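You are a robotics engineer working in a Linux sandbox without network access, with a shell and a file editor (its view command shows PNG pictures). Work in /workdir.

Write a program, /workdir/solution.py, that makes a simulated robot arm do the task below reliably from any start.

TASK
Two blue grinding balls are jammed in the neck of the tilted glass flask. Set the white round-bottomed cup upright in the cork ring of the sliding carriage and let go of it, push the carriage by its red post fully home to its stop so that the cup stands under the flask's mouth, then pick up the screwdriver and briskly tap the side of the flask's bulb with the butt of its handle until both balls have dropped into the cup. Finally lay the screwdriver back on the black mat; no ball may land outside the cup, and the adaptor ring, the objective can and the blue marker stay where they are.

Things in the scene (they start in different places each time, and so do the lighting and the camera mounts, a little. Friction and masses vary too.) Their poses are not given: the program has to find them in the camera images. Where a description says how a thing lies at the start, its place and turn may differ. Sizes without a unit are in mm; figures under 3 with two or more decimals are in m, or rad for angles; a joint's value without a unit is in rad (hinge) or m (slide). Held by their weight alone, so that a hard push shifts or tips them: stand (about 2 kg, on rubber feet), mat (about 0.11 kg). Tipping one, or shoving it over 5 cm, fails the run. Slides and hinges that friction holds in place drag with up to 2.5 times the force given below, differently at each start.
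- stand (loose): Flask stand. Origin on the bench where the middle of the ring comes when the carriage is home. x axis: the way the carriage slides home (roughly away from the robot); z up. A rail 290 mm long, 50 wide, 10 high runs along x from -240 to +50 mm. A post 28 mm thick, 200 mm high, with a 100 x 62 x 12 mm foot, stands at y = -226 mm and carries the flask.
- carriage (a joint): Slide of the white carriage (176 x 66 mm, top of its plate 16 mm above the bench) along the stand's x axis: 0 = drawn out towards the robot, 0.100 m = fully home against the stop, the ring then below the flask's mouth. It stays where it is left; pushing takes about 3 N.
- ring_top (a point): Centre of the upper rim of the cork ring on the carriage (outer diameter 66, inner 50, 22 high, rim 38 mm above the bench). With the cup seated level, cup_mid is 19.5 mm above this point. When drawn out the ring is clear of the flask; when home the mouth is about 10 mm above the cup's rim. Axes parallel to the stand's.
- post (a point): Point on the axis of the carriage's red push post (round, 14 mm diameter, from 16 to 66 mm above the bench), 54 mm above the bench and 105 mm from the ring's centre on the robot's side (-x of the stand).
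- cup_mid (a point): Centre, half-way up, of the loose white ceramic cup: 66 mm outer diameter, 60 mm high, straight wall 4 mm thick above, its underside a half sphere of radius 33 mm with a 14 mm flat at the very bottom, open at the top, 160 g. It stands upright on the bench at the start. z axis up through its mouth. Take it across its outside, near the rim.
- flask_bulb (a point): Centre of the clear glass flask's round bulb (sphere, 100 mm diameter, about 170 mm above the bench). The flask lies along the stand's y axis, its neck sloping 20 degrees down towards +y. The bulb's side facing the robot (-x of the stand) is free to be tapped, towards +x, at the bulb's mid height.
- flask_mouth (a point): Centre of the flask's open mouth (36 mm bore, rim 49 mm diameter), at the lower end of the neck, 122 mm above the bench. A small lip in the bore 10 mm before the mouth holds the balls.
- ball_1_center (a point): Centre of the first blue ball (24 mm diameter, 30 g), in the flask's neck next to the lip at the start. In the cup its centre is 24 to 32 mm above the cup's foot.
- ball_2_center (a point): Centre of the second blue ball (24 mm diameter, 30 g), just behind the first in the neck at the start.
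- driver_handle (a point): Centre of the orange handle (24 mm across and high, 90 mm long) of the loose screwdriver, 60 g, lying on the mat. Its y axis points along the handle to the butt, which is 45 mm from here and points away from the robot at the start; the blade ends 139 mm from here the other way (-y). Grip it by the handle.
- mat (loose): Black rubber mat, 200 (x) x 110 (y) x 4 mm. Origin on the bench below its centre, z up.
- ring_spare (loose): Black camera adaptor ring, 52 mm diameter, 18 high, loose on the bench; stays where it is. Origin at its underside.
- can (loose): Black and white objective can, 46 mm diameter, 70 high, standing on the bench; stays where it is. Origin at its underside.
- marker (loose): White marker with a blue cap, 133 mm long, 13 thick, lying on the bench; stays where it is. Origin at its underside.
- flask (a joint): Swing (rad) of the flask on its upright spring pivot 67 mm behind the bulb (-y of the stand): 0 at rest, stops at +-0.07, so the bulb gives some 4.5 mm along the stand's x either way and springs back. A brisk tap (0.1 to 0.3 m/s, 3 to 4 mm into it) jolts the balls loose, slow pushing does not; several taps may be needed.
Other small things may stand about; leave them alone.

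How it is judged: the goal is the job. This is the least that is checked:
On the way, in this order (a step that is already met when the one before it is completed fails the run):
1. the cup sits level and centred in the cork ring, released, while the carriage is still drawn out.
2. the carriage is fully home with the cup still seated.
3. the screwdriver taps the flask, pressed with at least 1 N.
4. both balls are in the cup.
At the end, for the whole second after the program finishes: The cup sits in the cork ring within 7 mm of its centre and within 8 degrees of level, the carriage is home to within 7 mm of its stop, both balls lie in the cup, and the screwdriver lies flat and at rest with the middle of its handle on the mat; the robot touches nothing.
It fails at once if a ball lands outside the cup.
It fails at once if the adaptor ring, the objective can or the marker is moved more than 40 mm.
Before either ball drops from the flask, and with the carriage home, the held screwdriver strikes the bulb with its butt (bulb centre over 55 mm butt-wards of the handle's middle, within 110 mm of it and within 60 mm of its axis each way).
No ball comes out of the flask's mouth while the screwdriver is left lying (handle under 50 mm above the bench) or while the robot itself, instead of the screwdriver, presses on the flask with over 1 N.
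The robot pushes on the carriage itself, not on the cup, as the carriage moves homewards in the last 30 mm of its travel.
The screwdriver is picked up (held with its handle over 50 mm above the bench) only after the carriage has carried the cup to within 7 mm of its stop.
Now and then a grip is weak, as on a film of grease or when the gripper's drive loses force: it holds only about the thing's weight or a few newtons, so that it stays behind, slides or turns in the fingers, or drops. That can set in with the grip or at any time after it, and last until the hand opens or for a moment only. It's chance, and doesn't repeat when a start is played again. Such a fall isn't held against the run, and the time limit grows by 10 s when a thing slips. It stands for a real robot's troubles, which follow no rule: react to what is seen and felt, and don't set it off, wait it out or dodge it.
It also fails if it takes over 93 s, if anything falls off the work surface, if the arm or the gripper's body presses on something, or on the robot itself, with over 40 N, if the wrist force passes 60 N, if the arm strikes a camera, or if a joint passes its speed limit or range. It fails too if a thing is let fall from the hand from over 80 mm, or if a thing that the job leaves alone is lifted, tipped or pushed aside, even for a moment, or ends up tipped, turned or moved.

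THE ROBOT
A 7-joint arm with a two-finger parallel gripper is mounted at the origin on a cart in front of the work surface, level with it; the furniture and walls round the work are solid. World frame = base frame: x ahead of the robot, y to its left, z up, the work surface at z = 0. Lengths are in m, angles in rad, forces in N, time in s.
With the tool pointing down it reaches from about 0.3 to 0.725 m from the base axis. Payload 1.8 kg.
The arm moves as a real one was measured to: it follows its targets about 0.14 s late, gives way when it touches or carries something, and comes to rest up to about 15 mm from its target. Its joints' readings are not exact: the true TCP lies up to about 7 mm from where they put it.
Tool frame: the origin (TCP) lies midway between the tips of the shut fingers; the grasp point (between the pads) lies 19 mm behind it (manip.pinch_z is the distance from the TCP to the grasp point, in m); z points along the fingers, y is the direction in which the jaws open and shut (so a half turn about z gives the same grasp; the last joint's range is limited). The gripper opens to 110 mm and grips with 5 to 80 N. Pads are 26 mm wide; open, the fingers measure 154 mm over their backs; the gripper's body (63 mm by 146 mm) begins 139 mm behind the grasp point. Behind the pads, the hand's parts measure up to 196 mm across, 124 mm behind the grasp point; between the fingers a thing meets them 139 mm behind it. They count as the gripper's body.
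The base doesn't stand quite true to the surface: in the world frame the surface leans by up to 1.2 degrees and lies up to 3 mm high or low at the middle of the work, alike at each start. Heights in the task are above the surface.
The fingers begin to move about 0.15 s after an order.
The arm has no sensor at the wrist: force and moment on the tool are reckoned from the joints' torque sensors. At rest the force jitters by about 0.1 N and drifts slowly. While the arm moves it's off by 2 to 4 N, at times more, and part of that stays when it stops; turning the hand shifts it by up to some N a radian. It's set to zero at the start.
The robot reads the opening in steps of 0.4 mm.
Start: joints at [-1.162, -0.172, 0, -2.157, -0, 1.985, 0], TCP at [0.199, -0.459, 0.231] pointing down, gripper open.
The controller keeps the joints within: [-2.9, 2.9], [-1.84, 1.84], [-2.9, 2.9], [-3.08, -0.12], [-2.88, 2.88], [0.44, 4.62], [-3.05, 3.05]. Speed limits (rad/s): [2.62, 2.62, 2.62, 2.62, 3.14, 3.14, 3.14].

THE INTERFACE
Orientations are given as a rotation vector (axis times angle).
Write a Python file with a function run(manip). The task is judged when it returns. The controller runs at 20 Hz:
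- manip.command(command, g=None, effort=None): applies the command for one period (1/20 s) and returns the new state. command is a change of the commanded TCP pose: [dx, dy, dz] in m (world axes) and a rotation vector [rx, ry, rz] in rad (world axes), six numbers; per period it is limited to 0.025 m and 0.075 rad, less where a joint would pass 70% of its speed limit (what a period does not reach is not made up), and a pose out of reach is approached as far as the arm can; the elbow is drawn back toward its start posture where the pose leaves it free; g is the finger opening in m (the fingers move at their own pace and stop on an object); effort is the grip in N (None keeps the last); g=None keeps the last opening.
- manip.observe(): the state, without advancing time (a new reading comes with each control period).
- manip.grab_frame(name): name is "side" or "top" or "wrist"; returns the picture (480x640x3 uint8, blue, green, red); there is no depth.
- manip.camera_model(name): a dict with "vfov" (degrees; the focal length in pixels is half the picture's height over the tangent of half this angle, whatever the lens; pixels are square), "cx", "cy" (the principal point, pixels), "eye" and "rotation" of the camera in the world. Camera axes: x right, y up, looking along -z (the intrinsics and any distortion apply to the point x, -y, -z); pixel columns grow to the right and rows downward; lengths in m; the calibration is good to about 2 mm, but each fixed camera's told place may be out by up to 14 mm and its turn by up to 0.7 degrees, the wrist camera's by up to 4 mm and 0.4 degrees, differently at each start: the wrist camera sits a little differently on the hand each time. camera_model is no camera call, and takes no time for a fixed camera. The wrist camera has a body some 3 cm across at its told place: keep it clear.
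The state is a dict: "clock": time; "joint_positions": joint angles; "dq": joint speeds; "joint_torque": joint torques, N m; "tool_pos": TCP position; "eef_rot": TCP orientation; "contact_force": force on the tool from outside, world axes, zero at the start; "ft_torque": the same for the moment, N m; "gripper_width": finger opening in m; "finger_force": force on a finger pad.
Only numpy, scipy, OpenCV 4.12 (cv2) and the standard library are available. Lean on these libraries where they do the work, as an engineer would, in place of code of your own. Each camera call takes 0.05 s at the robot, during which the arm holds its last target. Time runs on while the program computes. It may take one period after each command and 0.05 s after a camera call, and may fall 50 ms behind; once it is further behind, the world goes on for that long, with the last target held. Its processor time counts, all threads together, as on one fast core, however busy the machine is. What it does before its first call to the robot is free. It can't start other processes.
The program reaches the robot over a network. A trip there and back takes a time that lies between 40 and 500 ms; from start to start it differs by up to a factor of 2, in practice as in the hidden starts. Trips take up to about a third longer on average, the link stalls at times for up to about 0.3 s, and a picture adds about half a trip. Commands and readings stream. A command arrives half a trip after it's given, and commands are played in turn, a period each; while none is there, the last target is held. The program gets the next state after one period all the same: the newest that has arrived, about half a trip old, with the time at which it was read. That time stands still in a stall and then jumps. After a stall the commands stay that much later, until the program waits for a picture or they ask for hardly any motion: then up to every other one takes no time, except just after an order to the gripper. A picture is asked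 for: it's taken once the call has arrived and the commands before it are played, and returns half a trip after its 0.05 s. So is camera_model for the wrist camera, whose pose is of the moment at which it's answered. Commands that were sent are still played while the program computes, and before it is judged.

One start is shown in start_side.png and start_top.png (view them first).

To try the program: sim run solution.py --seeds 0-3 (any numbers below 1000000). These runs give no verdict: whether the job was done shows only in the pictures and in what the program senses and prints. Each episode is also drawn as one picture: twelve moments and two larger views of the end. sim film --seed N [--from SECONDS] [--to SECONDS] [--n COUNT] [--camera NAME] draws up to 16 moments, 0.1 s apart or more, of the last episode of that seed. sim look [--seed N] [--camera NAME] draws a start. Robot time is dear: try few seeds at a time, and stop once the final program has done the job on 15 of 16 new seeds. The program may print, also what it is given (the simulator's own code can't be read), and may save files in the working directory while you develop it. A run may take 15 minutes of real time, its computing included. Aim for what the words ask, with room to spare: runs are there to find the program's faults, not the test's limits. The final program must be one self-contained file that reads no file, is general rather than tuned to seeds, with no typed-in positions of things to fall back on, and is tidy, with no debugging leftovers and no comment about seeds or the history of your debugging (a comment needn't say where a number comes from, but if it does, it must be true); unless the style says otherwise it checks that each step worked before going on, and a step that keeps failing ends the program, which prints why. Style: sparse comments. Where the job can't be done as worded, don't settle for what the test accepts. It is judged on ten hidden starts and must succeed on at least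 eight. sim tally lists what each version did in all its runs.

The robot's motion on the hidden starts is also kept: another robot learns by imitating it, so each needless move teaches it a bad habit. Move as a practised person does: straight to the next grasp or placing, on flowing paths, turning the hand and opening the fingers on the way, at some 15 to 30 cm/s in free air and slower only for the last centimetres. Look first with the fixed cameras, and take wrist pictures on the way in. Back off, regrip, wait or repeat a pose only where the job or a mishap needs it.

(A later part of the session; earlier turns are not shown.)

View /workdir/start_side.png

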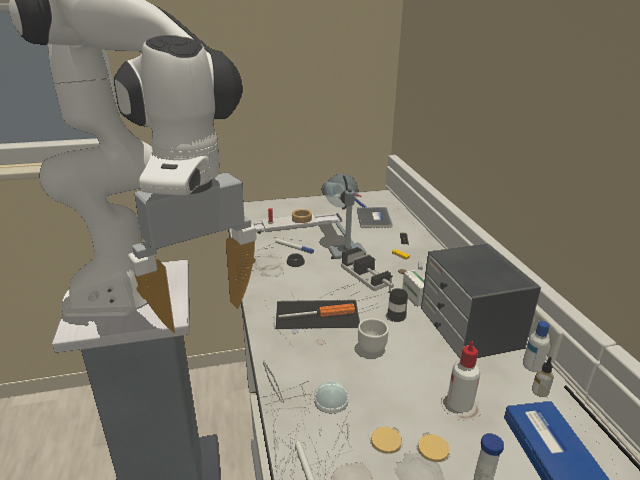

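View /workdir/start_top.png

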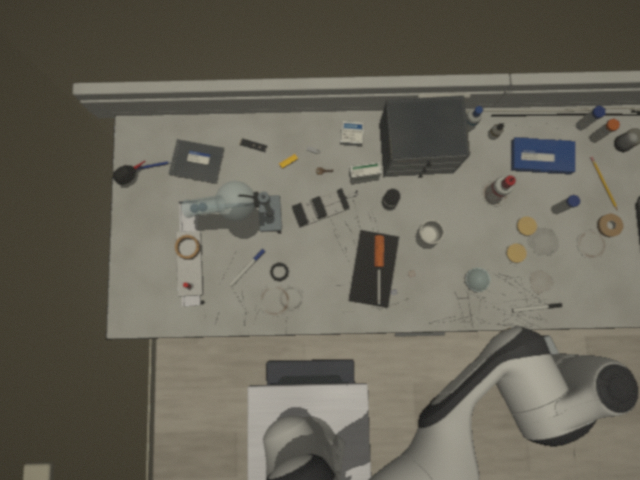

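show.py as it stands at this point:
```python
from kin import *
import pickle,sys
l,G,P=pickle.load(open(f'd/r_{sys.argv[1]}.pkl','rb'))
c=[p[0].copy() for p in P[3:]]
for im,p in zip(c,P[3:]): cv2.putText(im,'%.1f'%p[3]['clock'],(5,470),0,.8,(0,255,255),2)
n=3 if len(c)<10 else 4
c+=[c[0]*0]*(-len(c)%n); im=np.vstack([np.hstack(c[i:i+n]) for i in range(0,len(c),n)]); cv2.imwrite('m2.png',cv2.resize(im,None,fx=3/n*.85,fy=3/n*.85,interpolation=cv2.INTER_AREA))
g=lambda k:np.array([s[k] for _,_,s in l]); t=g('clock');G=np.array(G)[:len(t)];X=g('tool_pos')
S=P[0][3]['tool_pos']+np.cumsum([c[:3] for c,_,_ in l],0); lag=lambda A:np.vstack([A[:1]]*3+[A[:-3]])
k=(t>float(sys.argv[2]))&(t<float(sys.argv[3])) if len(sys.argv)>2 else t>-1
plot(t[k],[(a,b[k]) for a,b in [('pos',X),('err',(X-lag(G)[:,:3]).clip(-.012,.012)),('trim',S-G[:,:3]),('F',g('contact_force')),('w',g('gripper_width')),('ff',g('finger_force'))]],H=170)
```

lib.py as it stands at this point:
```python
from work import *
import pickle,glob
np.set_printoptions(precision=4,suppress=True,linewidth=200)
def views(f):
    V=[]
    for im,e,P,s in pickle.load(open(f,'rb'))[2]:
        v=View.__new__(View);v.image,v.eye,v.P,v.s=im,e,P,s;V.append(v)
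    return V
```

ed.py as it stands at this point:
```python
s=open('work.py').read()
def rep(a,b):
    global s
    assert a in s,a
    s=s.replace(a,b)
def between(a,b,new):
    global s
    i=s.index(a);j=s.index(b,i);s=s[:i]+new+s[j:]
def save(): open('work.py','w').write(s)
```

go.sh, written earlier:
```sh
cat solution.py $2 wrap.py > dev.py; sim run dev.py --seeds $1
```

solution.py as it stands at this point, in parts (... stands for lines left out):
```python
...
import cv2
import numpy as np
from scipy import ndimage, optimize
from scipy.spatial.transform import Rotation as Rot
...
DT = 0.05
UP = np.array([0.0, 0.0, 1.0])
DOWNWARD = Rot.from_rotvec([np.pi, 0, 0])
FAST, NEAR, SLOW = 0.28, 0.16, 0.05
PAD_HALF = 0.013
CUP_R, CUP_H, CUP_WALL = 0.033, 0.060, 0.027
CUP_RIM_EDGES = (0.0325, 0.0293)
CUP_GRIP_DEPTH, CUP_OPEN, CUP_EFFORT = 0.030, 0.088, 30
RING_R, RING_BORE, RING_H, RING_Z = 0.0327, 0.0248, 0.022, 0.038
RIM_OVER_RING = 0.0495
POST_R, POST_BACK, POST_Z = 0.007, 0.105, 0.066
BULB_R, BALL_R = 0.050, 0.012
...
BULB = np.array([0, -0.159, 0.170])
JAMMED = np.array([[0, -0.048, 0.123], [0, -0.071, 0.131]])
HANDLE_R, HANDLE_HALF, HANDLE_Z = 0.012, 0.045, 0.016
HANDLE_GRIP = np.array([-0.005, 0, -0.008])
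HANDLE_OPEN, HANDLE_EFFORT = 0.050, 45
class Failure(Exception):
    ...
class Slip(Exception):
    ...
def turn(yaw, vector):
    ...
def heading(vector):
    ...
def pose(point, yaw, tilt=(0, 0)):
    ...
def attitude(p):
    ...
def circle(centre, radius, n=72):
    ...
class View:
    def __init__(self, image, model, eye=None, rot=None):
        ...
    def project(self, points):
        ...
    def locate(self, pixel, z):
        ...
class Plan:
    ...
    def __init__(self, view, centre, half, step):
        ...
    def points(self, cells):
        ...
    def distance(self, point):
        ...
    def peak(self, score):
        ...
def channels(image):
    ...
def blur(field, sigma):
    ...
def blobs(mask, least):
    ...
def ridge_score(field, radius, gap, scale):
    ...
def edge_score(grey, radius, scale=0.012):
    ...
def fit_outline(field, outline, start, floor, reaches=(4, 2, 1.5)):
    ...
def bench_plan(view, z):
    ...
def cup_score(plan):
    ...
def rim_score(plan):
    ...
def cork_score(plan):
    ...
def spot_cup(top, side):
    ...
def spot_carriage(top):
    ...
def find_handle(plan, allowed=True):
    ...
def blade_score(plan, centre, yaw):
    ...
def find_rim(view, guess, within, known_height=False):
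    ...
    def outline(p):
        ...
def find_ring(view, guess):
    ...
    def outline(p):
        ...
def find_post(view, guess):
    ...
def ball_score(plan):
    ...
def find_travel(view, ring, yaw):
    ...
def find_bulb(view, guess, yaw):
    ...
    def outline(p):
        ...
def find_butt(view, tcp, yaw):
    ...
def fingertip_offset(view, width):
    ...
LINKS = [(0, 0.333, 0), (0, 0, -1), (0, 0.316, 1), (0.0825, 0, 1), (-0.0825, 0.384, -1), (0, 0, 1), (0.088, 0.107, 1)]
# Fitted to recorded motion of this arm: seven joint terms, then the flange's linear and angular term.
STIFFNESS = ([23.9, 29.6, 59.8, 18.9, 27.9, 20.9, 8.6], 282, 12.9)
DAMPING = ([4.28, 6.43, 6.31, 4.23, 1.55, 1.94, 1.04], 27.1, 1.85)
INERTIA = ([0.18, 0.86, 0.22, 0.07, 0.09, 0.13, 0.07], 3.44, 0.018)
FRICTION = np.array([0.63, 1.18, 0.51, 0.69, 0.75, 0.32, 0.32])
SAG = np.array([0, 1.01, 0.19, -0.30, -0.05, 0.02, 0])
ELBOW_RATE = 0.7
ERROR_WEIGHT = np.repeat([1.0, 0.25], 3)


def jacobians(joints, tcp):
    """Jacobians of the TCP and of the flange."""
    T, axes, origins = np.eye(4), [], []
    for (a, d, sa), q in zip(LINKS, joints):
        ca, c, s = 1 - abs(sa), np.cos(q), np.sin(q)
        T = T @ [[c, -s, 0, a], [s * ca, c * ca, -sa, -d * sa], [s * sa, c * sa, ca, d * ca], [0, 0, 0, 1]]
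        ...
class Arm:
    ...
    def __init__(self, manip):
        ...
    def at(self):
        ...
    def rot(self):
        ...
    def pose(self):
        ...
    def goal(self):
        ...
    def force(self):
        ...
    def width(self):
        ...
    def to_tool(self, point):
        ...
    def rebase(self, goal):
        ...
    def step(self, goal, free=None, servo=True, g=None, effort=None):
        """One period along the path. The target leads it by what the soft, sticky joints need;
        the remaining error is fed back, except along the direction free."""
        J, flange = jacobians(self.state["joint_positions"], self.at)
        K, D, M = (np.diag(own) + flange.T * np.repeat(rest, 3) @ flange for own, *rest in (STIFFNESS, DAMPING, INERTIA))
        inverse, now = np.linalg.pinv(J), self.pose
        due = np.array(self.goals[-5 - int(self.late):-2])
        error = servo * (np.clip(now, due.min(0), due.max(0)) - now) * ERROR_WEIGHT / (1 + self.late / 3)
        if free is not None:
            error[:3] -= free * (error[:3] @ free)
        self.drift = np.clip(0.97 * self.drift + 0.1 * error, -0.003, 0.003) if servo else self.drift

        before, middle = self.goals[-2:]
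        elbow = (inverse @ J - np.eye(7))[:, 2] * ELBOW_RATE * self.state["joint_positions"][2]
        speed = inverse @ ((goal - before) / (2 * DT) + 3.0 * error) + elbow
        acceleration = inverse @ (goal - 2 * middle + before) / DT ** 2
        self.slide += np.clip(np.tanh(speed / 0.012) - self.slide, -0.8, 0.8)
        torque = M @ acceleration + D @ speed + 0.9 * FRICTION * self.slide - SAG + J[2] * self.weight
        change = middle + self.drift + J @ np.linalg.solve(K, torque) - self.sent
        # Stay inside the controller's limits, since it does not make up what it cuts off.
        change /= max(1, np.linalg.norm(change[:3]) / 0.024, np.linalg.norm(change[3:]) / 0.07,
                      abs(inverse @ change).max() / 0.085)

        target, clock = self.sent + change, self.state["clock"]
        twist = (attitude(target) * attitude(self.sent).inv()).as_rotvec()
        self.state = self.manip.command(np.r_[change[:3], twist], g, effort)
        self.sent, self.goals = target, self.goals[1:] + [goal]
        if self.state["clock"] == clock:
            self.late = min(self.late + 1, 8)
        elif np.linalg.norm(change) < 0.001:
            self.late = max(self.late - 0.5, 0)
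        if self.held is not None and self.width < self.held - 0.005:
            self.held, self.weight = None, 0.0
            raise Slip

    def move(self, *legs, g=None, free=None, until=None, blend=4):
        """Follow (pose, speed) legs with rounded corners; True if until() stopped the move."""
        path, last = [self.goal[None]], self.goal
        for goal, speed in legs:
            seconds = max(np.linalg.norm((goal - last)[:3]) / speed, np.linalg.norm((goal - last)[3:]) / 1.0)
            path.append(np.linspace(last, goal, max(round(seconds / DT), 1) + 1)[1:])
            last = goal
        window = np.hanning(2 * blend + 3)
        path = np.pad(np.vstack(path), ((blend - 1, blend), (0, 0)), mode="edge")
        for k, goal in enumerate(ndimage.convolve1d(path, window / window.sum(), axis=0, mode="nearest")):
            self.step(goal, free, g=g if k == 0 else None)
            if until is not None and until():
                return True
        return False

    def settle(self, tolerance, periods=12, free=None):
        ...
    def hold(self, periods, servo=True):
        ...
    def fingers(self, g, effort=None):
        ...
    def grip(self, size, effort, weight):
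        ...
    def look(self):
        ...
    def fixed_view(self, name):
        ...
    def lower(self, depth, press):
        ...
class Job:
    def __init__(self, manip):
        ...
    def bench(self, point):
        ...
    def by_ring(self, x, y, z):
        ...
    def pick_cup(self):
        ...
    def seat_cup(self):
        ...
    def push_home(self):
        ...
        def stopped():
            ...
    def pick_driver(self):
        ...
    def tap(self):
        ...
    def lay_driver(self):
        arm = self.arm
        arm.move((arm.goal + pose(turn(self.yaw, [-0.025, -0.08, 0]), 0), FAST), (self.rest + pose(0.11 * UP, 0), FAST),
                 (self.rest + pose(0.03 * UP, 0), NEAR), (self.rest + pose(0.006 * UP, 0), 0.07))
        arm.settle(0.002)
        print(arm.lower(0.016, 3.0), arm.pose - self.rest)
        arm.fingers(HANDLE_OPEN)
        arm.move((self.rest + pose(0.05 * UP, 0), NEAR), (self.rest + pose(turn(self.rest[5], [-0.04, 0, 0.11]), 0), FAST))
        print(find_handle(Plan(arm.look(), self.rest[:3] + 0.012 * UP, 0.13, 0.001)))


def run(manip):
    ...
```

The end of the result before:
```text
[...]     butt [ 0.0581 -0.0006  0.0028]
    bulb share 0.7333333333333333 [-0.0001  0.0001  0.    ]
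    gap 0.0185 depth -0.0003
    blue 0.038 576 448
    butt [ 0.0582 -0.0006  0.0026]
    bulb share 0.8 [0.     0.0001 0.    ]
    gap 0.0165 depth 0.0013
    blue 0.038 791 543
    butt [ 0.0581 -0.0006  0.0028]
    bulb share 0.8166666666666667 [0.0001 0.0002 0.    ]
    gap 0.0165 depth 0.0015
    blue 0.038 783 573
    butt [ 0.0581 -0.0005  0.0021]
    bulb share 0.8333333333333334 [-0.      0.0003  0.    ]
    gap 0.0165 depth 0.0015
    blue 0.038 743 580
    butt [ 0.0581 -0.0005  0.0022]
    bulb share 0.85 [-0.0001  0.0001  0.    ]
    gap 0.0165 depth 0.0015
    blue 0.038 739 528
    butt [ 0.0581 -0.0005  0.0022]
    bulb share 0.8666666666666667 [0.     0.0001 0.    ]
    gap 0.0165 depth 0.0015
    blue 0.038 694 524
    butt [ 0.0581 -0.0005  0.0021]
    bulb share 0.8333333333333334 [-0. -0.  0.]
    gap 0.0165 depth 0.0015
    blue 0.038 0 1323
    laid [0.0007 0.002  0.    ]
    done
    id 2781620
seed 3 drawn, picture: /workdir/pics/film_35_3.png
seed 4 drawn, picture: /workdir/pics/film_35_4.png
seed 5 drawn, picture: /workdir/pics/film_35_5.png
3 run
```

```bash
cd /workdir; cp d/r_2781620.pkl d/inj5.pkl; python3 show.py 3013649; cp m2.png m3.png; python3 show.py 2781620 22 50; python3 - <<'E'
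from lib import *
l=pickle.load(open('d/inj5.pkl','rb'))[0]
for c,g,s in l:
    if abs(s['dq']).max()>1.2: print(s['clock'],s['dq'],s['joint_positions'],c)
E
```

View /workdir/m3.png

View /workdir/m2.png

View /workdir/m.png

```text
24.025 [-0.1334 -0.3793  0.0246 -0.8856  0.3936  1.2298 -0.4543] [-0.05   -0.0179 -0.3488 -2.2984  0.046   2.3572 -0.651 ] [ 0.002   0.0002 -0.0059 -0.0045 -0.0503  0.0004]
24.0833 [-0.1149 -0.4335 -0.0015 -1.0858  0.5894  1.4982 -0.6548] [-0.057  -0.0418 -0.3484 -2.3564  0.0745  2.4373 -0.6834] [ 0.0026 -0.0001 -0.0057 -0.0049 -0.0491 -0.0001]
24.1333 [-0.0749 -0.4291 -0.013  -1.1739  0.8084  1.646  -0.8465] [-0.0621 -0.0635 -0.3485 -2.4133  0.109   2.5163 -0.7208] [ 0.0019 -0.0008 -0.0055 -0.0075 -0.0465 -0.0002]
24.1833 [-0.002  -0.3769 -0.0361 -1.1899  1.1026  1.7224 -1.1022] [-0.0634 -0.0837 -0.3503 -2.4727  0.1564  2.6008 -0.7694] [ 0.0017 -0.0011 -0.0058 -0.0083 -0.0463 -0.0001]
24.2333 [ 0.123  -0.2958 -0.1052 -1.1362  1.4616  1.7225 -1.4142] [-0.0613 -0.1005 -0.3531 -2.5312  0.2203  2.6874 -0.8323] [ 0.0021 -0.0014 -0.006  -0.0101 -0.0451  0.0004]
24.2833 [ 0.4215 -0.2018 -0.3138 -1.0054  1.8081  1.6    -1.7139] [-0.0479 -0.1129 -0.3634 -2.5851  0.3023  2.771  -0.9111] [ 0.0046 -0.0002 -0.0065 -0.0124 -0.0411  0.0018]
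24.3333 [ 0.7335 -0.1168 -0.5364 -0.8023  2.0211  1.3501 -1.8823] [-0.0188 -0.1208 -0.3849 -2.6305  0.3984  2.8451 -1.0018] [ 0.0084 -0.0014 -0.0101 -0.015  -0.0277 -0.0006]
24.3833 [ 0.982  -0.0336 -0.7045 -0.5575  2.1267  1.0527 -1.9357] [ 0.0246 -0.1245 -0.4162 -2.6647  0.5022  2.9053 -1.0978] [ 0.0092 -0.0021 -0.0091 -0.011  -0.0151 -0.0027]
24.4333 [ 1.1236  0.0007 -0.7893 -0.3232  2.1676  0.7265 -1.9102] [ 0.0776 -0.1248 -0.4539 -2.6865  0.6095  2.9498 -1.1942] [ 0.0092 -0.0017 -0.0069 -0.0047 -0.008  -0.0032]
24.4833 [ 1.1487  0.0321 -0.7945 -0.1064  2.1724  0.4432 -1.8666] [ 0.1349 -0.1241 -0.4938 -2.6973  0.718   2.9788 -1.2887] [ 0.0098 -0.0023 -0.0049  0.0005 -0.0052 -0.0038]
24.525 [ 1.1013  0.0897 -0.7444  0.044   2.161   0.2684 -1.8186] [ 0.182  -0.1216 -0.5261 -2.6983  0.8084  2.9931 -1.3656] [ 0.0085 -0.0031 -0.0052  0.0019 -0.0016 -0.0046]
24.5833 [ 0.9103  0.2245 -0.5998  0.2345  2.103   0.0219 -1.7271] [ 0.2414 -0.1128 -0.5658 -2.6904  0.9334  3.0018 -1.4694] [ 0.0056 -0.0028 -0.0056  0.0002 -0.0003 -0.0032]
24.625 [ 0.666   0.3564 -0.4109  0.3571  1.9121 -0.0173 -1.5471] [ 0.2743 -0.1008 -0.587  -2.678   1.0173  3.0016 -1.5379] [ 0.003  -0.0023 -0.0056 -0.0005 -0.0003  0.0002]
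24.6833 [ 0.2909  0.5192 -0.1314  0.4915  1.5494 -0.1351 -1.2451] [ 0.302  -0.075  -0.6028 -2.653   1.1182  2.997  -1.6192] [ 0.0018 -0.0013 -0.0052 -0.0006 -0.0017  0.0025]
24.7333 [ 0.0518  0.616   0.0189  0.5412  1.2832 -0.2079 -1.0517] [ 0.3098 -0.0464 -0.6048 -2.627   1.1886  2.9883 -1.6762] [ 0.0012 -0.001  -0.0049  0.001  -0.0034  0.0027]
26.625 [-0.1143 -0.5862  0.0459 -0.2723 -1.5592  0.0003  1.4344] [ 0.0242  0.1397 -0.3276 -2.4746  1.4538  2.9161 -1.9123] [-0.0017  0.0004  0.0081  0.0007  0.0041 -0.0004]
26.6833 [-0.1552 -0.7401  0.0667 -0.3394 -1.6747 -0.0018  1.5571] [ 0.0164  0.1007 -0.3245 -2.4927  1.3586  2.9161 -1.8237] [-0.0013 -0.0003  0.0074 -0.0011  0.0042 -0.0005]
26.725 [-0.1942 -0.8012  0.0985 -0.3693 -1.6761 -0.001   1.5531] [ 0.0091  0.0686 -0.321  -2.5075  1.2886  2.9161 -1.7587] [-0.0008 -0.0014  0.0078 -0.0011  0.0019 -0.0004]
26.7833 [-0.256  -0.816   0.1463 -0.3775 -1.6041 -0.0026  1.4702] [-0.004   0.0213 -0.3138 -2.5293  1.1926  2.916  -1.6701] [-0.0002 -0.0001  0.0105  0.0005 -0.0006 -0.0001]
26.825 [-0.2975 -0.7924  0.1707 -0.3557 -1.5194 -0.0609  1.3689] [-0.0156 -0.0122 -0.3071 -2.5446  1.1275  2.9148 -1.6109] [ 0.0001  0.0009  0.0074 -0.0005  0.0035  0.0006]
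26.8833 [-0.3701 -0.7425  0.2096 -0.3094 -1.4511 -0.1744  1.2886] [-0.0351 -0.057  -0.2959 -2.564   1.0409  2.908  -1.5335] [-0.0005  0.0048  0.0068  0.0059  0.0072  0.0038]
26.925 [-0.4086 -0.6885  0.2412 -0.2648 -1.3657 -0.2347  1.2112] [-0.0514 -0.0868 -0.2865 -2.5759  0.9823  2.8995 -1.4814] [-0.0009  0.0058  0.0032  0.0054  0.0132  0.0014]
26.9833 [-0.4401 -0.6098  0.2849 -0.1959 -1.2544 -0.3526  1.1481] [-0.0762 -0.1246 -0.2711 -2.5894  0.9059  2.8821 -1.4128] [-0.0014  0.0052  0.0026  0.004   0.0134 -0.0055]
27.2833 [-0.3289 -0.1987  0.5366 -0.0593 -0.8738 -0.3691  1.2007] [-0.1946 -0.2384 -0.1412 -2.6245  0.6013  2.7753 -1.0641] [-0.0032  0.0083  0.0012  0.0023  0.0228 -0.0054]
27.8833 [ 0.001   0.0045  0.6354  0.5083 -0.3462 -1.0461  1.2022] [-0.2838 -0.3337  0.1947 -2.5448  0.2302  2.3724 -0.3565] [-0.0016  0.0221 -0.0004 -0.001   0.0485 -0.0082]
27.9333 [ 0.0466  0.0505  0.6412  0.5773 -0.3137 -1.1014  1.2219] [-0.2827 -0.3325  0.2268 -2.5178  0.2138  2.3185 -0.2959] [-0.0009  0.024  -0.0008 -0.0017  0.0484 -0.0076]
27.975 [ 0.1161  0.15    0.633   0.6585 -0.2953 -1.1252  1.254 ] [-0.2793 -0.3284  0.2534 -2.4921  0.2012  2.272  -0.2443] [ 0.0003  0.024  -0.     -0.003   0.0371 -0.0051]
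28.025 [ 0.2082  0.3088  0.6249  0.7753 -0.277  -1.1079  1.3   ] [-0.2713 -0.3171  0.2848 -2.4562  0.187   2.2159 -0.1803] [ 0.0021  0.0181  0.0009 -0.0027  0.0127 -0.0007]
28.075 [ 0.2986  0.4868  0.6017  0.8709 -0.2598 -0.9961  1.3077] [-0.2586 -0.2971  0.3154 -2.415   0.1736  2.1628 -0.1148] [ 0.0038  0.0121  0.0008 -0.001   0.0013  0.0014]
```

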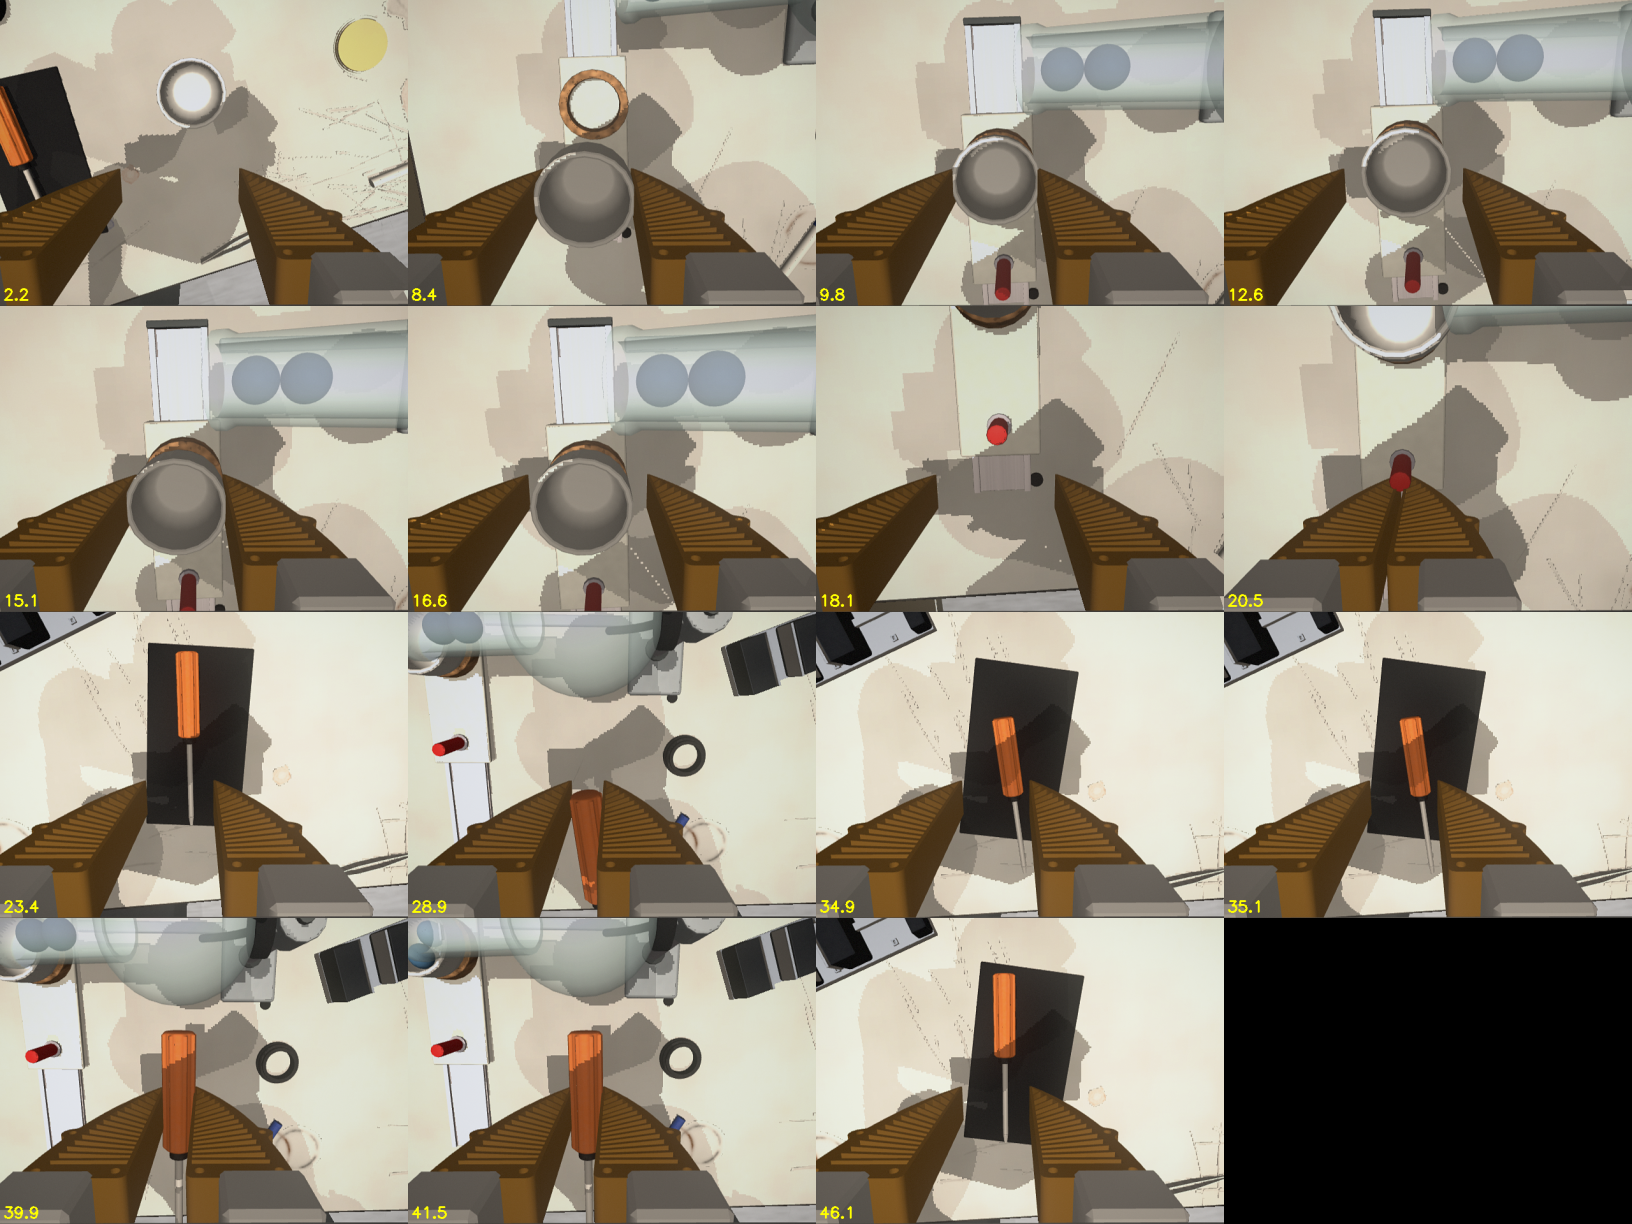

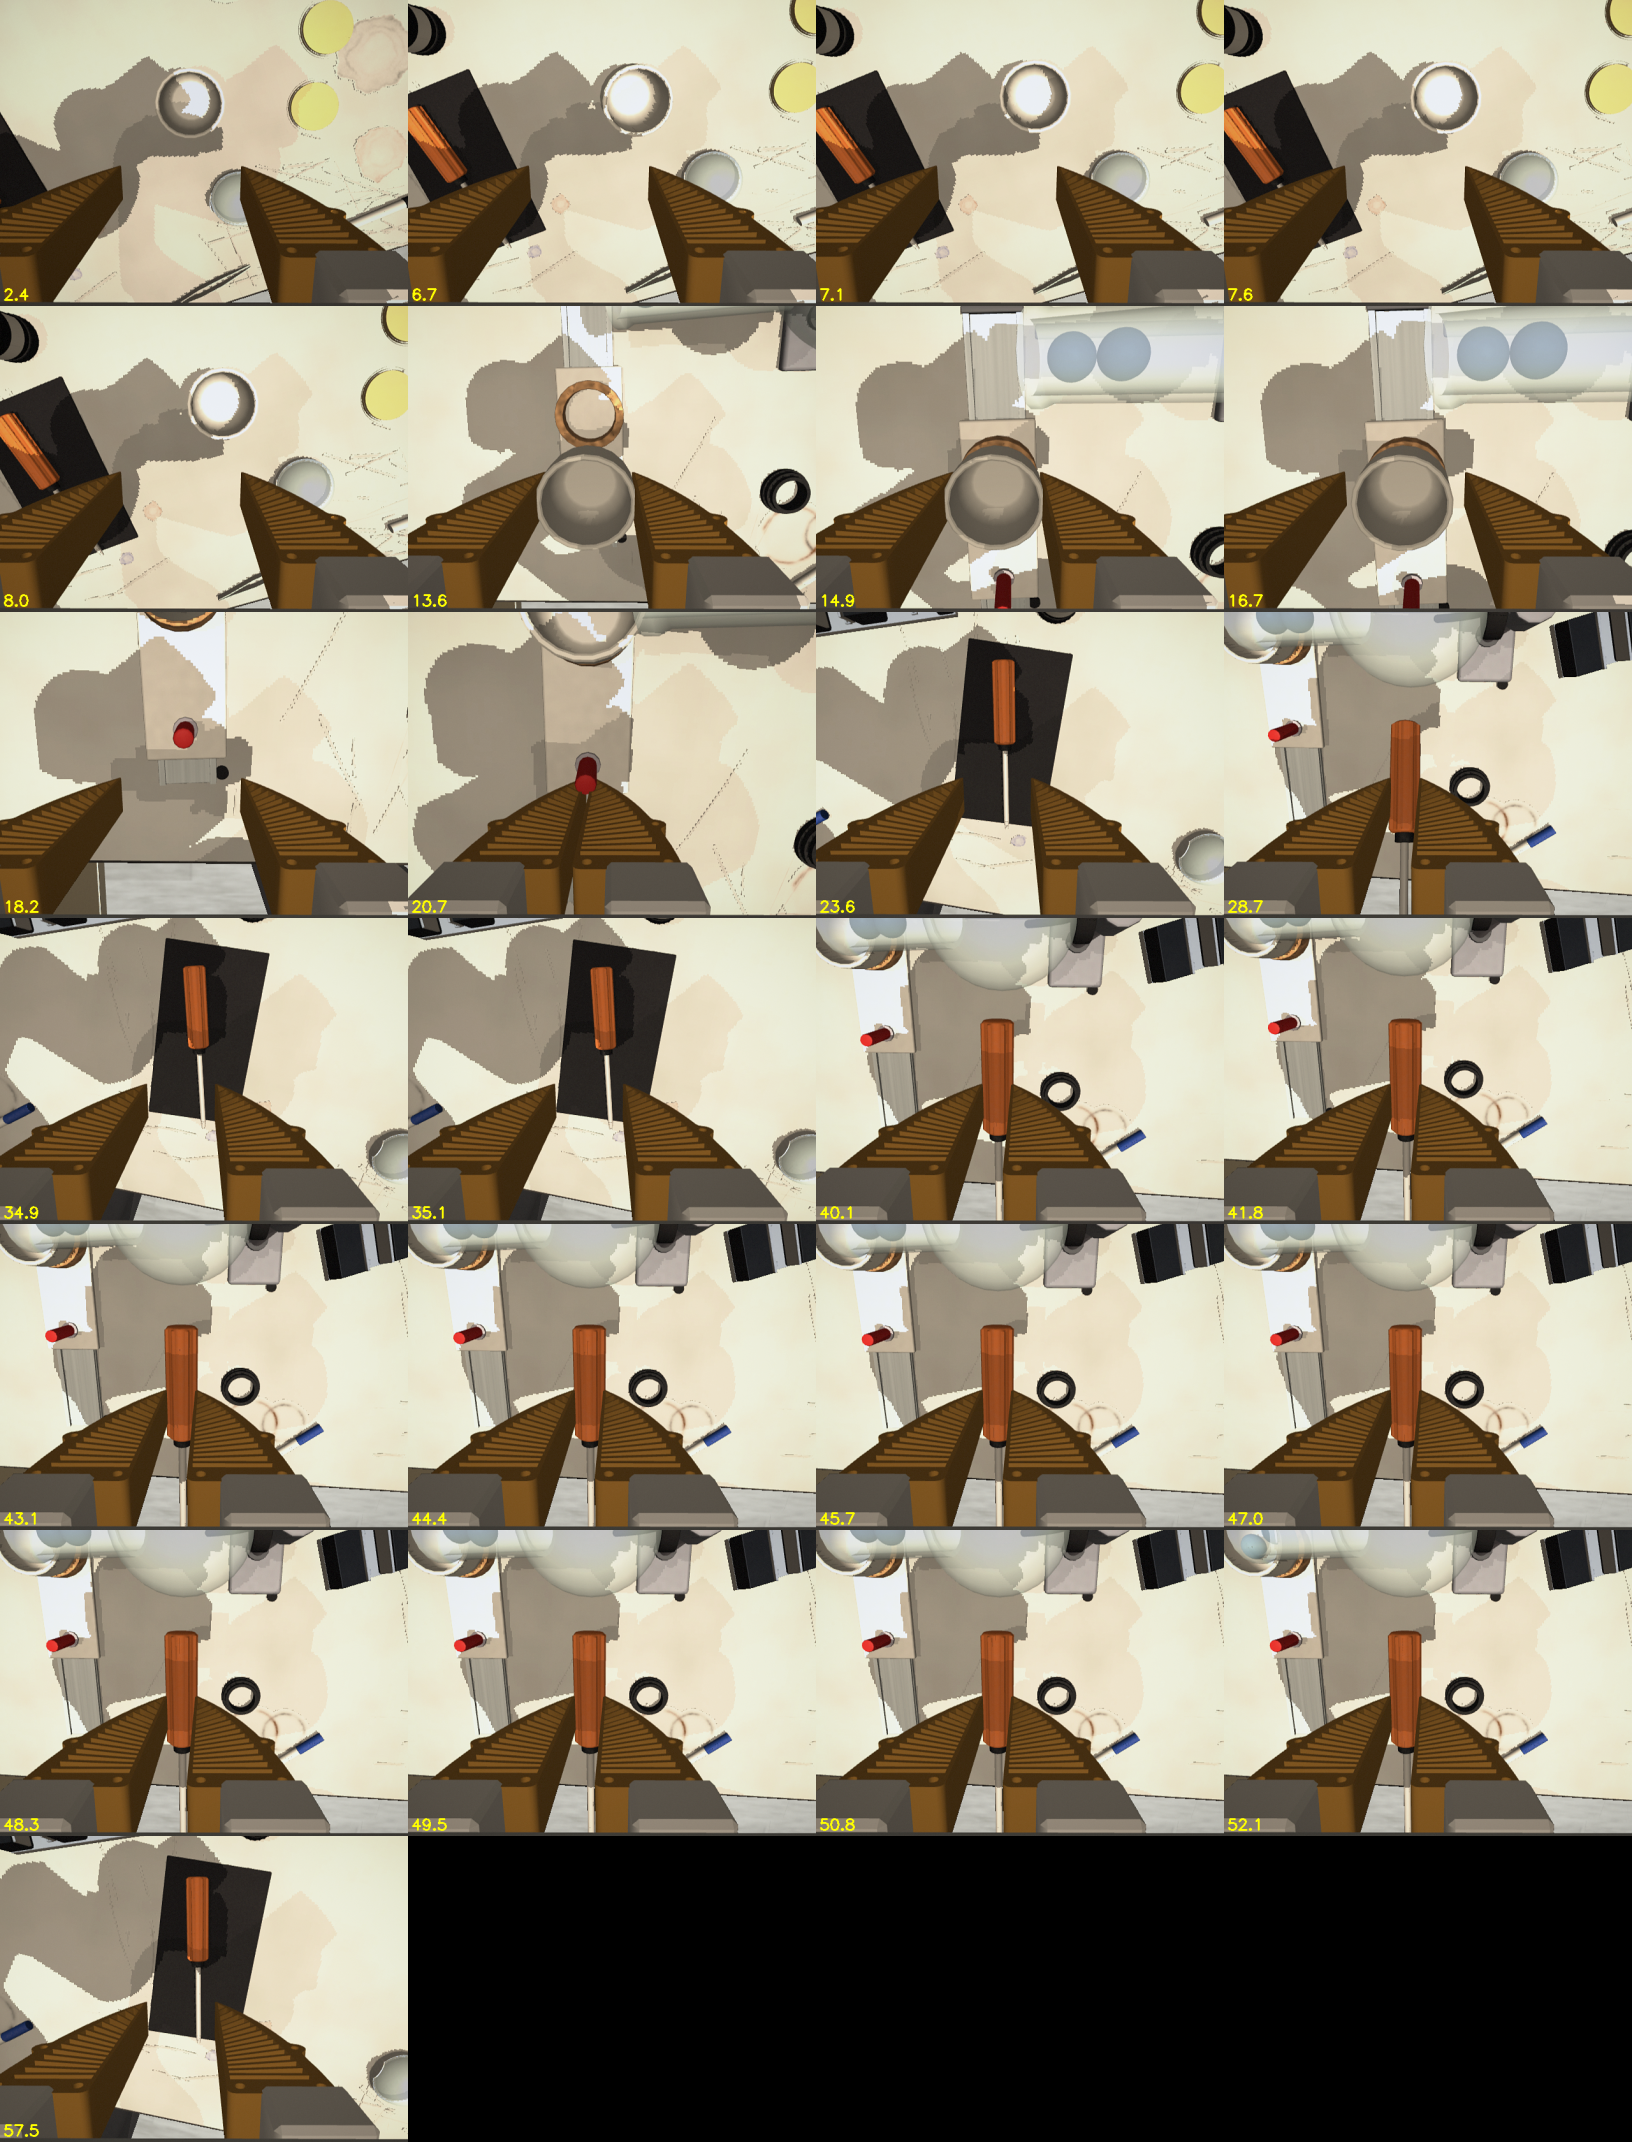

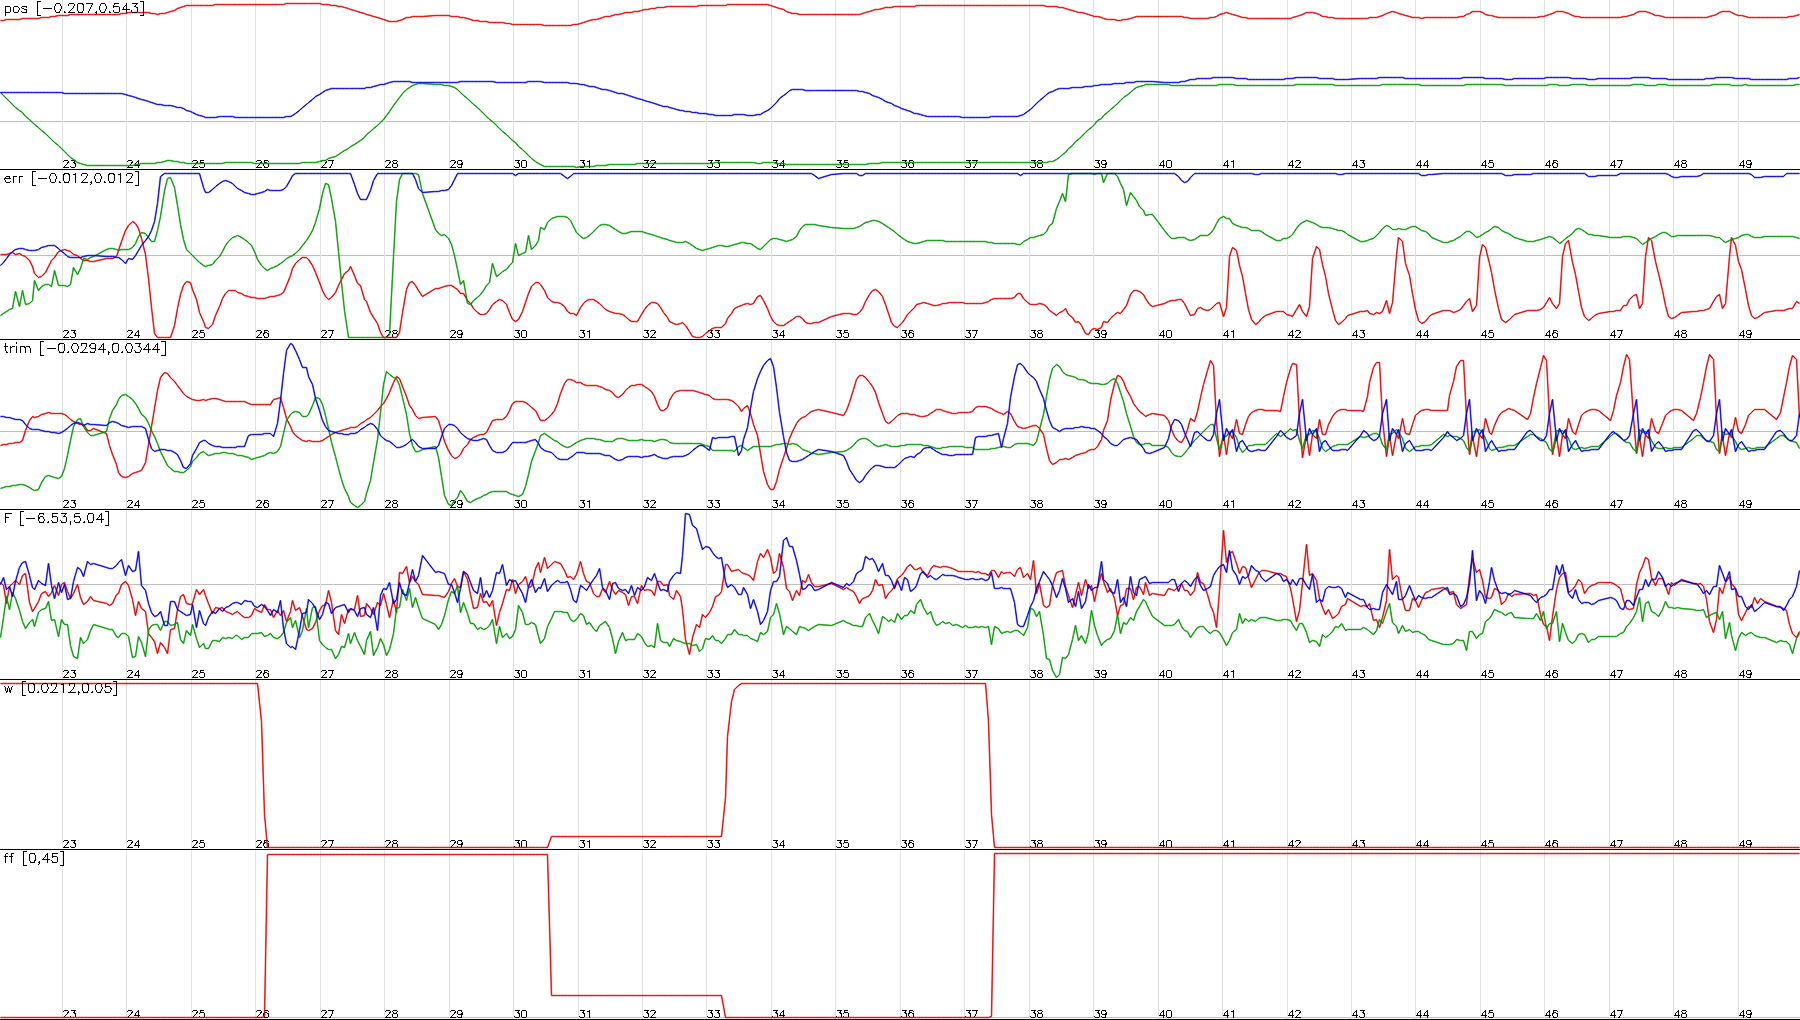

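```bash
cd /workdir; python3 - <<'E'
from ed import *
rep('''        before, middle = self.goals[-2:]
''','''        before, middle = self.goals[-2:]
        if not self.late and np.linalg.norm(goal - due[0]) < 0.02:
            # A lasting error means that the controller's target is not where it was sent.
            self.sent = self.sent - 0.1 * (error - error.clip(-ERROR_BAND, ERROR_BAND))
''')
rep("ERROR_WEIGHT = np.repeat([1.0, 0.25], 3)\n","ERROR_WEIGHT = np.repeat([1.0, 0.25], 3)\nERROR_BAND = np.repeat([0.002, 0.004], 3)\n")
rep("seconds = max(np.linalg.norm((goal - last)[:3]) / speed, np.linalg.norm((goal - last)[3:]) / 1.0)","way = goal - last\n            seconds = max(np.linalg.norm(way[:3]) / speed, np.linalg.norm(way[3:5]) / TILT_RATE, abs(way[5]) / YAW_RATE)")
rep("CARRY_Z = 0.13\n","YAW_RATE, TILT_RATE = 1.0, 0.45\nCARRY_Z = 0.13\n")
rep("(0, 0.2, 0.4, 0.6)","(0, 0.15, 0.3, 0.45)")
rep("[-0.010, 0, -0.009]","[-0.010, 0, -0.010]")
rep('''        """Tap until the neck is empty; False if the screwdriver has shifted too far in the fingers."""''','''        """Tap until the neck is empty; False if the screwdriver has shifted in the fingers."""''')
between("            if not self.balls_in_neck(view):","            if taps == MAX",'''            self.emptied = not self.balls_in_neck(view)
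            butt = find_butt(view, arm.at, self.yaw)
            print("butt", butt is not None and arm.to_tool(butt))  # DBG
            if butt is None or np.linalg.norm(arm.to_tool(butt) - [BUTT_AHEAD, 0, HANDLE_GRIP[2]]) > 0.015:
                return False
            if self.emptied:
                return True
''')
rep("        self.blue = None\n","        self.blue = None\n        self.emptied = False\n")
rep("if (blue & neck & ~cup).sum() > 60:","if (blue & neck & ~cup).sum() > 60 or (neck & ~cup).sum() < 300:")
between("        arm, fallen, emptied =","                print(\"the screwdriver shifted",'''        arm, fallen = self.arm, False
        self.leave_carriage()
        for _ in range(TRIES):
            try:
                straight, fallen = self.pick_driver(fallen), False
                if self.emptied or not straight:
                    arm.move((shift(arm.goal, attitude(arm.goal).apply(-0.12 * UP)), 0.22))
                else:
                    straight = self.tap()
                if self.lay_driver(straight) and self.emptied:
                    return
''')
rep('print("the screwdriver shifted in the fingers")','print("the screwdriver has to be taken afresh")')
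between("        if grasp[3:5].any():","        arm.fingers(HANDLE_OPEN)",'''        return not grasp[3:5].any()

    def lay_driver(self, straight):
        """Lay the screwdriver where it was found; True if it is then seen lying there."""
        arm, rest, idle = self.arm, self.rest, self.arm.force
        arc = [(0, 0.115), (0, 0.03)] if straight else [(-0.10, 0.16), (-0.045, 0.115), (-0.01, 0.05)]
        high, *down = (shift(rest, turn(rest[5], [x, 0, z])) for x, z in arc)
        legs = self.route(arm.goal, high)
        if not straight:
            # Held lightly, it turns flat as it meets the mat.
            arm.move(*legs)
            arm.step(arm.goal, g=0.0, effort=LIGHT_EFFORT)
            legs = []
        legs += [(p, 0.2 if straight else 0.1) for p in down] + [(shift(rest, 0.004 * UP), SLOW)]
        if arm.move(*legs, until=lambda: np.linalg.norm(arm.force - idle) > BUMP):
            arm.rebase(arm.pose)
        else:
            arm.lower(0.014, 2.5)
''')
rep("idle) > 12","idle) > BUMP");rep("TRIES = 5\n","BUMP = 14\nTRIES = 5\n")
rep('''    def pick_driver(self, fallen):
''','''    def pick_driver(self, fallen):
        """Take the screwdriver; False if only a slanting grip would keep clear of the flask."""
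''')
rep("if arm.move(*legs, until=lambda: np.linalg.norm(arm.force - idle) > BUMP):","if arm.move(*legs, until=lambda: arm.at[2] < high[2] - 0.02 and arm.force[2] - idle[2] > BUMP):")
save()
E
sh go.sh 7-12 | grep -v "^      [hr]i\?[en]"
```

```text
seed 7: ran (29.43 s, 0.05 s of it while the program computed)
  peaks (forces smoothed over 0.04 s; joint_speed as a share of its limit): {'wrist_N': 12.33, 'joint_speed': 0.35}
  printed:
      rim score 1.42
    cup [ 0.5248 -0.4378  0.0575] [0. 0. 1.]
      rim score 1.39
      rim score 1.31
    seat [0.4934 0.3256 0.0475] [ 0.001  -0.0004  0.0013 -0.0012 -0.0029 -0.0024]
      rim score 1.34
    axis [ 0.01   -0.0491  0.9987] 2.00153485015047
      ball score 0.13
      rim score 0.56
    travel 0.0938 left -0.0009 [ 0.     -0.0455  0.123 ] axis [-0.0356 -0.0279  0.999 ]
    blue 0.042 2439 1784
    butt [ 0.0521 -0.0005 -0.0107]
    bulb share 0.9666666666666667 [-0.0014  0.0013  0.    ]
    gap 0.0225 depth 0.0029
    blue 0.042 0 1945
    butt [ 0.0522 -0.0005 -0.0111]
    laid [ 0.0002  0.001  -0.    ]
    done
    id 2968188
seed 8: ran (30.74 s, 0.05 s of it while the program computed)
  peaks (forces smoothed over 0.04 s; joint_speed as a share of its limit): {'wrist_N': 10.89, 'joint_speed': 0.3}
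  printed:
      rim score 1.46
    cup [ 0.5184 -0.3989  0.0586] [0. 0. 1.]
      rim score 1.32
      rim score 1.35
    seat [0.4819 0.319  0.047 ] [ 0.0005 -0.0002  0.0003 -0.0023 -0.0024 -0.0035]
      rim score 1.35
    axis [ 0.0007 -0.0355  0.9994] 1.19601900552249
      ball score 0.24
      rim score 0.61
    travel 0.0948 left -0.0046 [-0.     -0.0476  0.123 ] axis [ 0.0002 -0.1009  0.9949]
    blue 0.036 1900 1332
    butt [ 0.0516 -0.0005 -0.0105]
    bulb share 0.6333333333333333 [ 0.0002 -0.0002  0.    ]
    gap 0.0225 depth 0.0036
    blue 0.036 0 1873
    butt [ 0.0517 -0.0004 -0.0111]
    laid [ 0.0035 -0.0012  0.    ]
    done
    id 2768580
seed 9: ran (29.62 s, 0.05 s of it while the program computed)
  peaks (forces smoothed over 0.04 s; joint_speed as a share of its limit): {'wrist_N': 9.5, 'joint_speed': 0.28}
  printed:
      rim score 1.48
    cup [ 0.4604 -0.439   0.058 ] [0. 0. 1.]
      rim score 1.34
      rim score 1.29
    seat [0.5126 0.3177 0.0479] [ 0.0003 -0.     -0.0002 -0.0019 -0.0002 -0.0024]
      rim score 1.34
    axis [-0.0102 -0.0398  0.9992] 1.4976583011276523
      ball score 0.18
      rim score 0.62
    travel 0.0889 left -0.0015 [ 0.     -0.0469  0.123 ] axis [-0.0133 -0.0724  0.9973]
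    blue 0.045 2556 1650
    butt [ 0.0504 -0.0006 -0.0093]
    bulb share 1.0 [-0.0023  0.0002  0.    ]
    gap 0.0225 depth 0.0035
    blue 0.045 0 1592
    butt [ 0.0504 -0.0007 -0.0095]
    laid [0.     0.0013 0.    ]
    done
    id 2808183
seed 10: ran (30.62 s, 0.12 s of it while the program computed)
  peaks (forces smoothed over 0.04 s; joint_speed as a share of its limit): {'wrist_N': 10.42, 'joint_speed': 0.3}
  printed:
      rim score 1.47
    cup [ 0.5017 -0.4304  0.0564] [0. 0. 1.]
      rim score 1.39
      rim score 1.39
    seat [0.5374 0.3246 0.0454] [ 0.0004 -0.0005  0.0004 -0.0021 -0.001  -0.0019]
      rim score 1.48
    axis [ 0.0003 -0.0534  0.9986] 2.225164820240757
      ball score 0.15
      rim score 0.63
    travel 0.0823 left -0.0033 [-0.     -0.0473  0.123 ] axis [-0.0308 -0.0894  0.9955]
    blue 0.045 2489 1560
    butt [ 0.0518 -0.0006 -0.0091]
    bulb share 0.8333333333333334 [-0.0005 -0.0001  0.    ]
    gap 0.0225 depth 0.0032
    blue 0.045 0 1493
    butt [ 0.052  -0.0006 -0.0108]
    laid [ 0.0013  0.0024 -0.    ]
    done
    id 2913531
seed 11: ran (29.67 s)
  peaks (forces smoothed over 0.04 s; joint_speed as a share of its limit): {'wrist_N': 9.96, 'joint_speed': 0.36}
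  printed:
      rim score 1.47
    cup [ 0.5401 -0.4099  0.057 ] [0. 0. 1.]
      rim score 1.4
      rim score 1.43
    seat [0.4999 0.3363 0.045 ] [ 0.0003  0.0002  0.0004 -0.0006 -0.0016 -0.0024]
      rim score 1.5
    axis [ 0.0001 -0.0281  0.9996] 0.8393690305232483
      ball score 0.17
      rim score 0.65
    travel 0.092 left -0.0013 [ 0.    -0.047  0.123] axis [-0.0207 -0.0531  0.9984]
    blue 0.052 2600 1552
    butt [ 0.0518 -0.0005 -0.0101]
    bulb share 0.8166666666666667 [-0.0011  0.0003  0.    ]
    gap 0.0225 depth 0.0031
    blue 0.052 0 2497
    butt [ 0.0519 -0.0007 -0.01  ]
    laid [0.0003 0.0004 0.    ]
    done
    id 2748190
seed 12: ran (30.34 s)
  peaks (forces smoothed over 0.04 s; joint_speed as a share of its limit): {'wrist_N': 10.88, 'joint_speed': 0.31}
  printed:
      rim score 1.42
    cup [ 0.5135 -0.3821  0.0616] [0. 0. 1.]
      rim score 1.34
      rim score 1.3
    seat [0.4727 0.3695 0.0501] [ 0.0004 -0.0007  0.0009 -0.0029 -0.0008 -0.0025]
      rim score 1.36
    axis [ 0.0005 -0.0664  0.9978] 3.0054523454855926
      ball score 0.17
      rim score 0.54
    travel 0.0989 left -0.0017 [ 0.     -0.0475  0.123 ] axis [-0.0449 -0.1077  0.9932]
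    blue 0.066 2392 1569
    butt [ 0.0513  0.     -0.0114]
    bulb share 0.9666666666666667 [-0.0014 -0.0003  0.    ]
    gap 0.0225 depth 0.0027
    blue 0.066 0 2113
    butt [ 0.0513 -0.0001 -0.0113]
    laid [0.0007 0.0023 0.    ]
    done
    id 2785170
seed 7 drawn, picture: /workdir/pics/film_41_7.png
seed 8 drawn, picture: /workdir/pics/film_41_8.png
seed 9 drawn, picture: /workdir/pics/film_41_9.png
seed 10 drawn, picture: /workdir/pics/film_41_10.png
seed 11 drawn, picture: /workdir/pics/film_41_11.png
seed 12 drawn, picture: /workdir/pics/film_41_12.png
6 run
```

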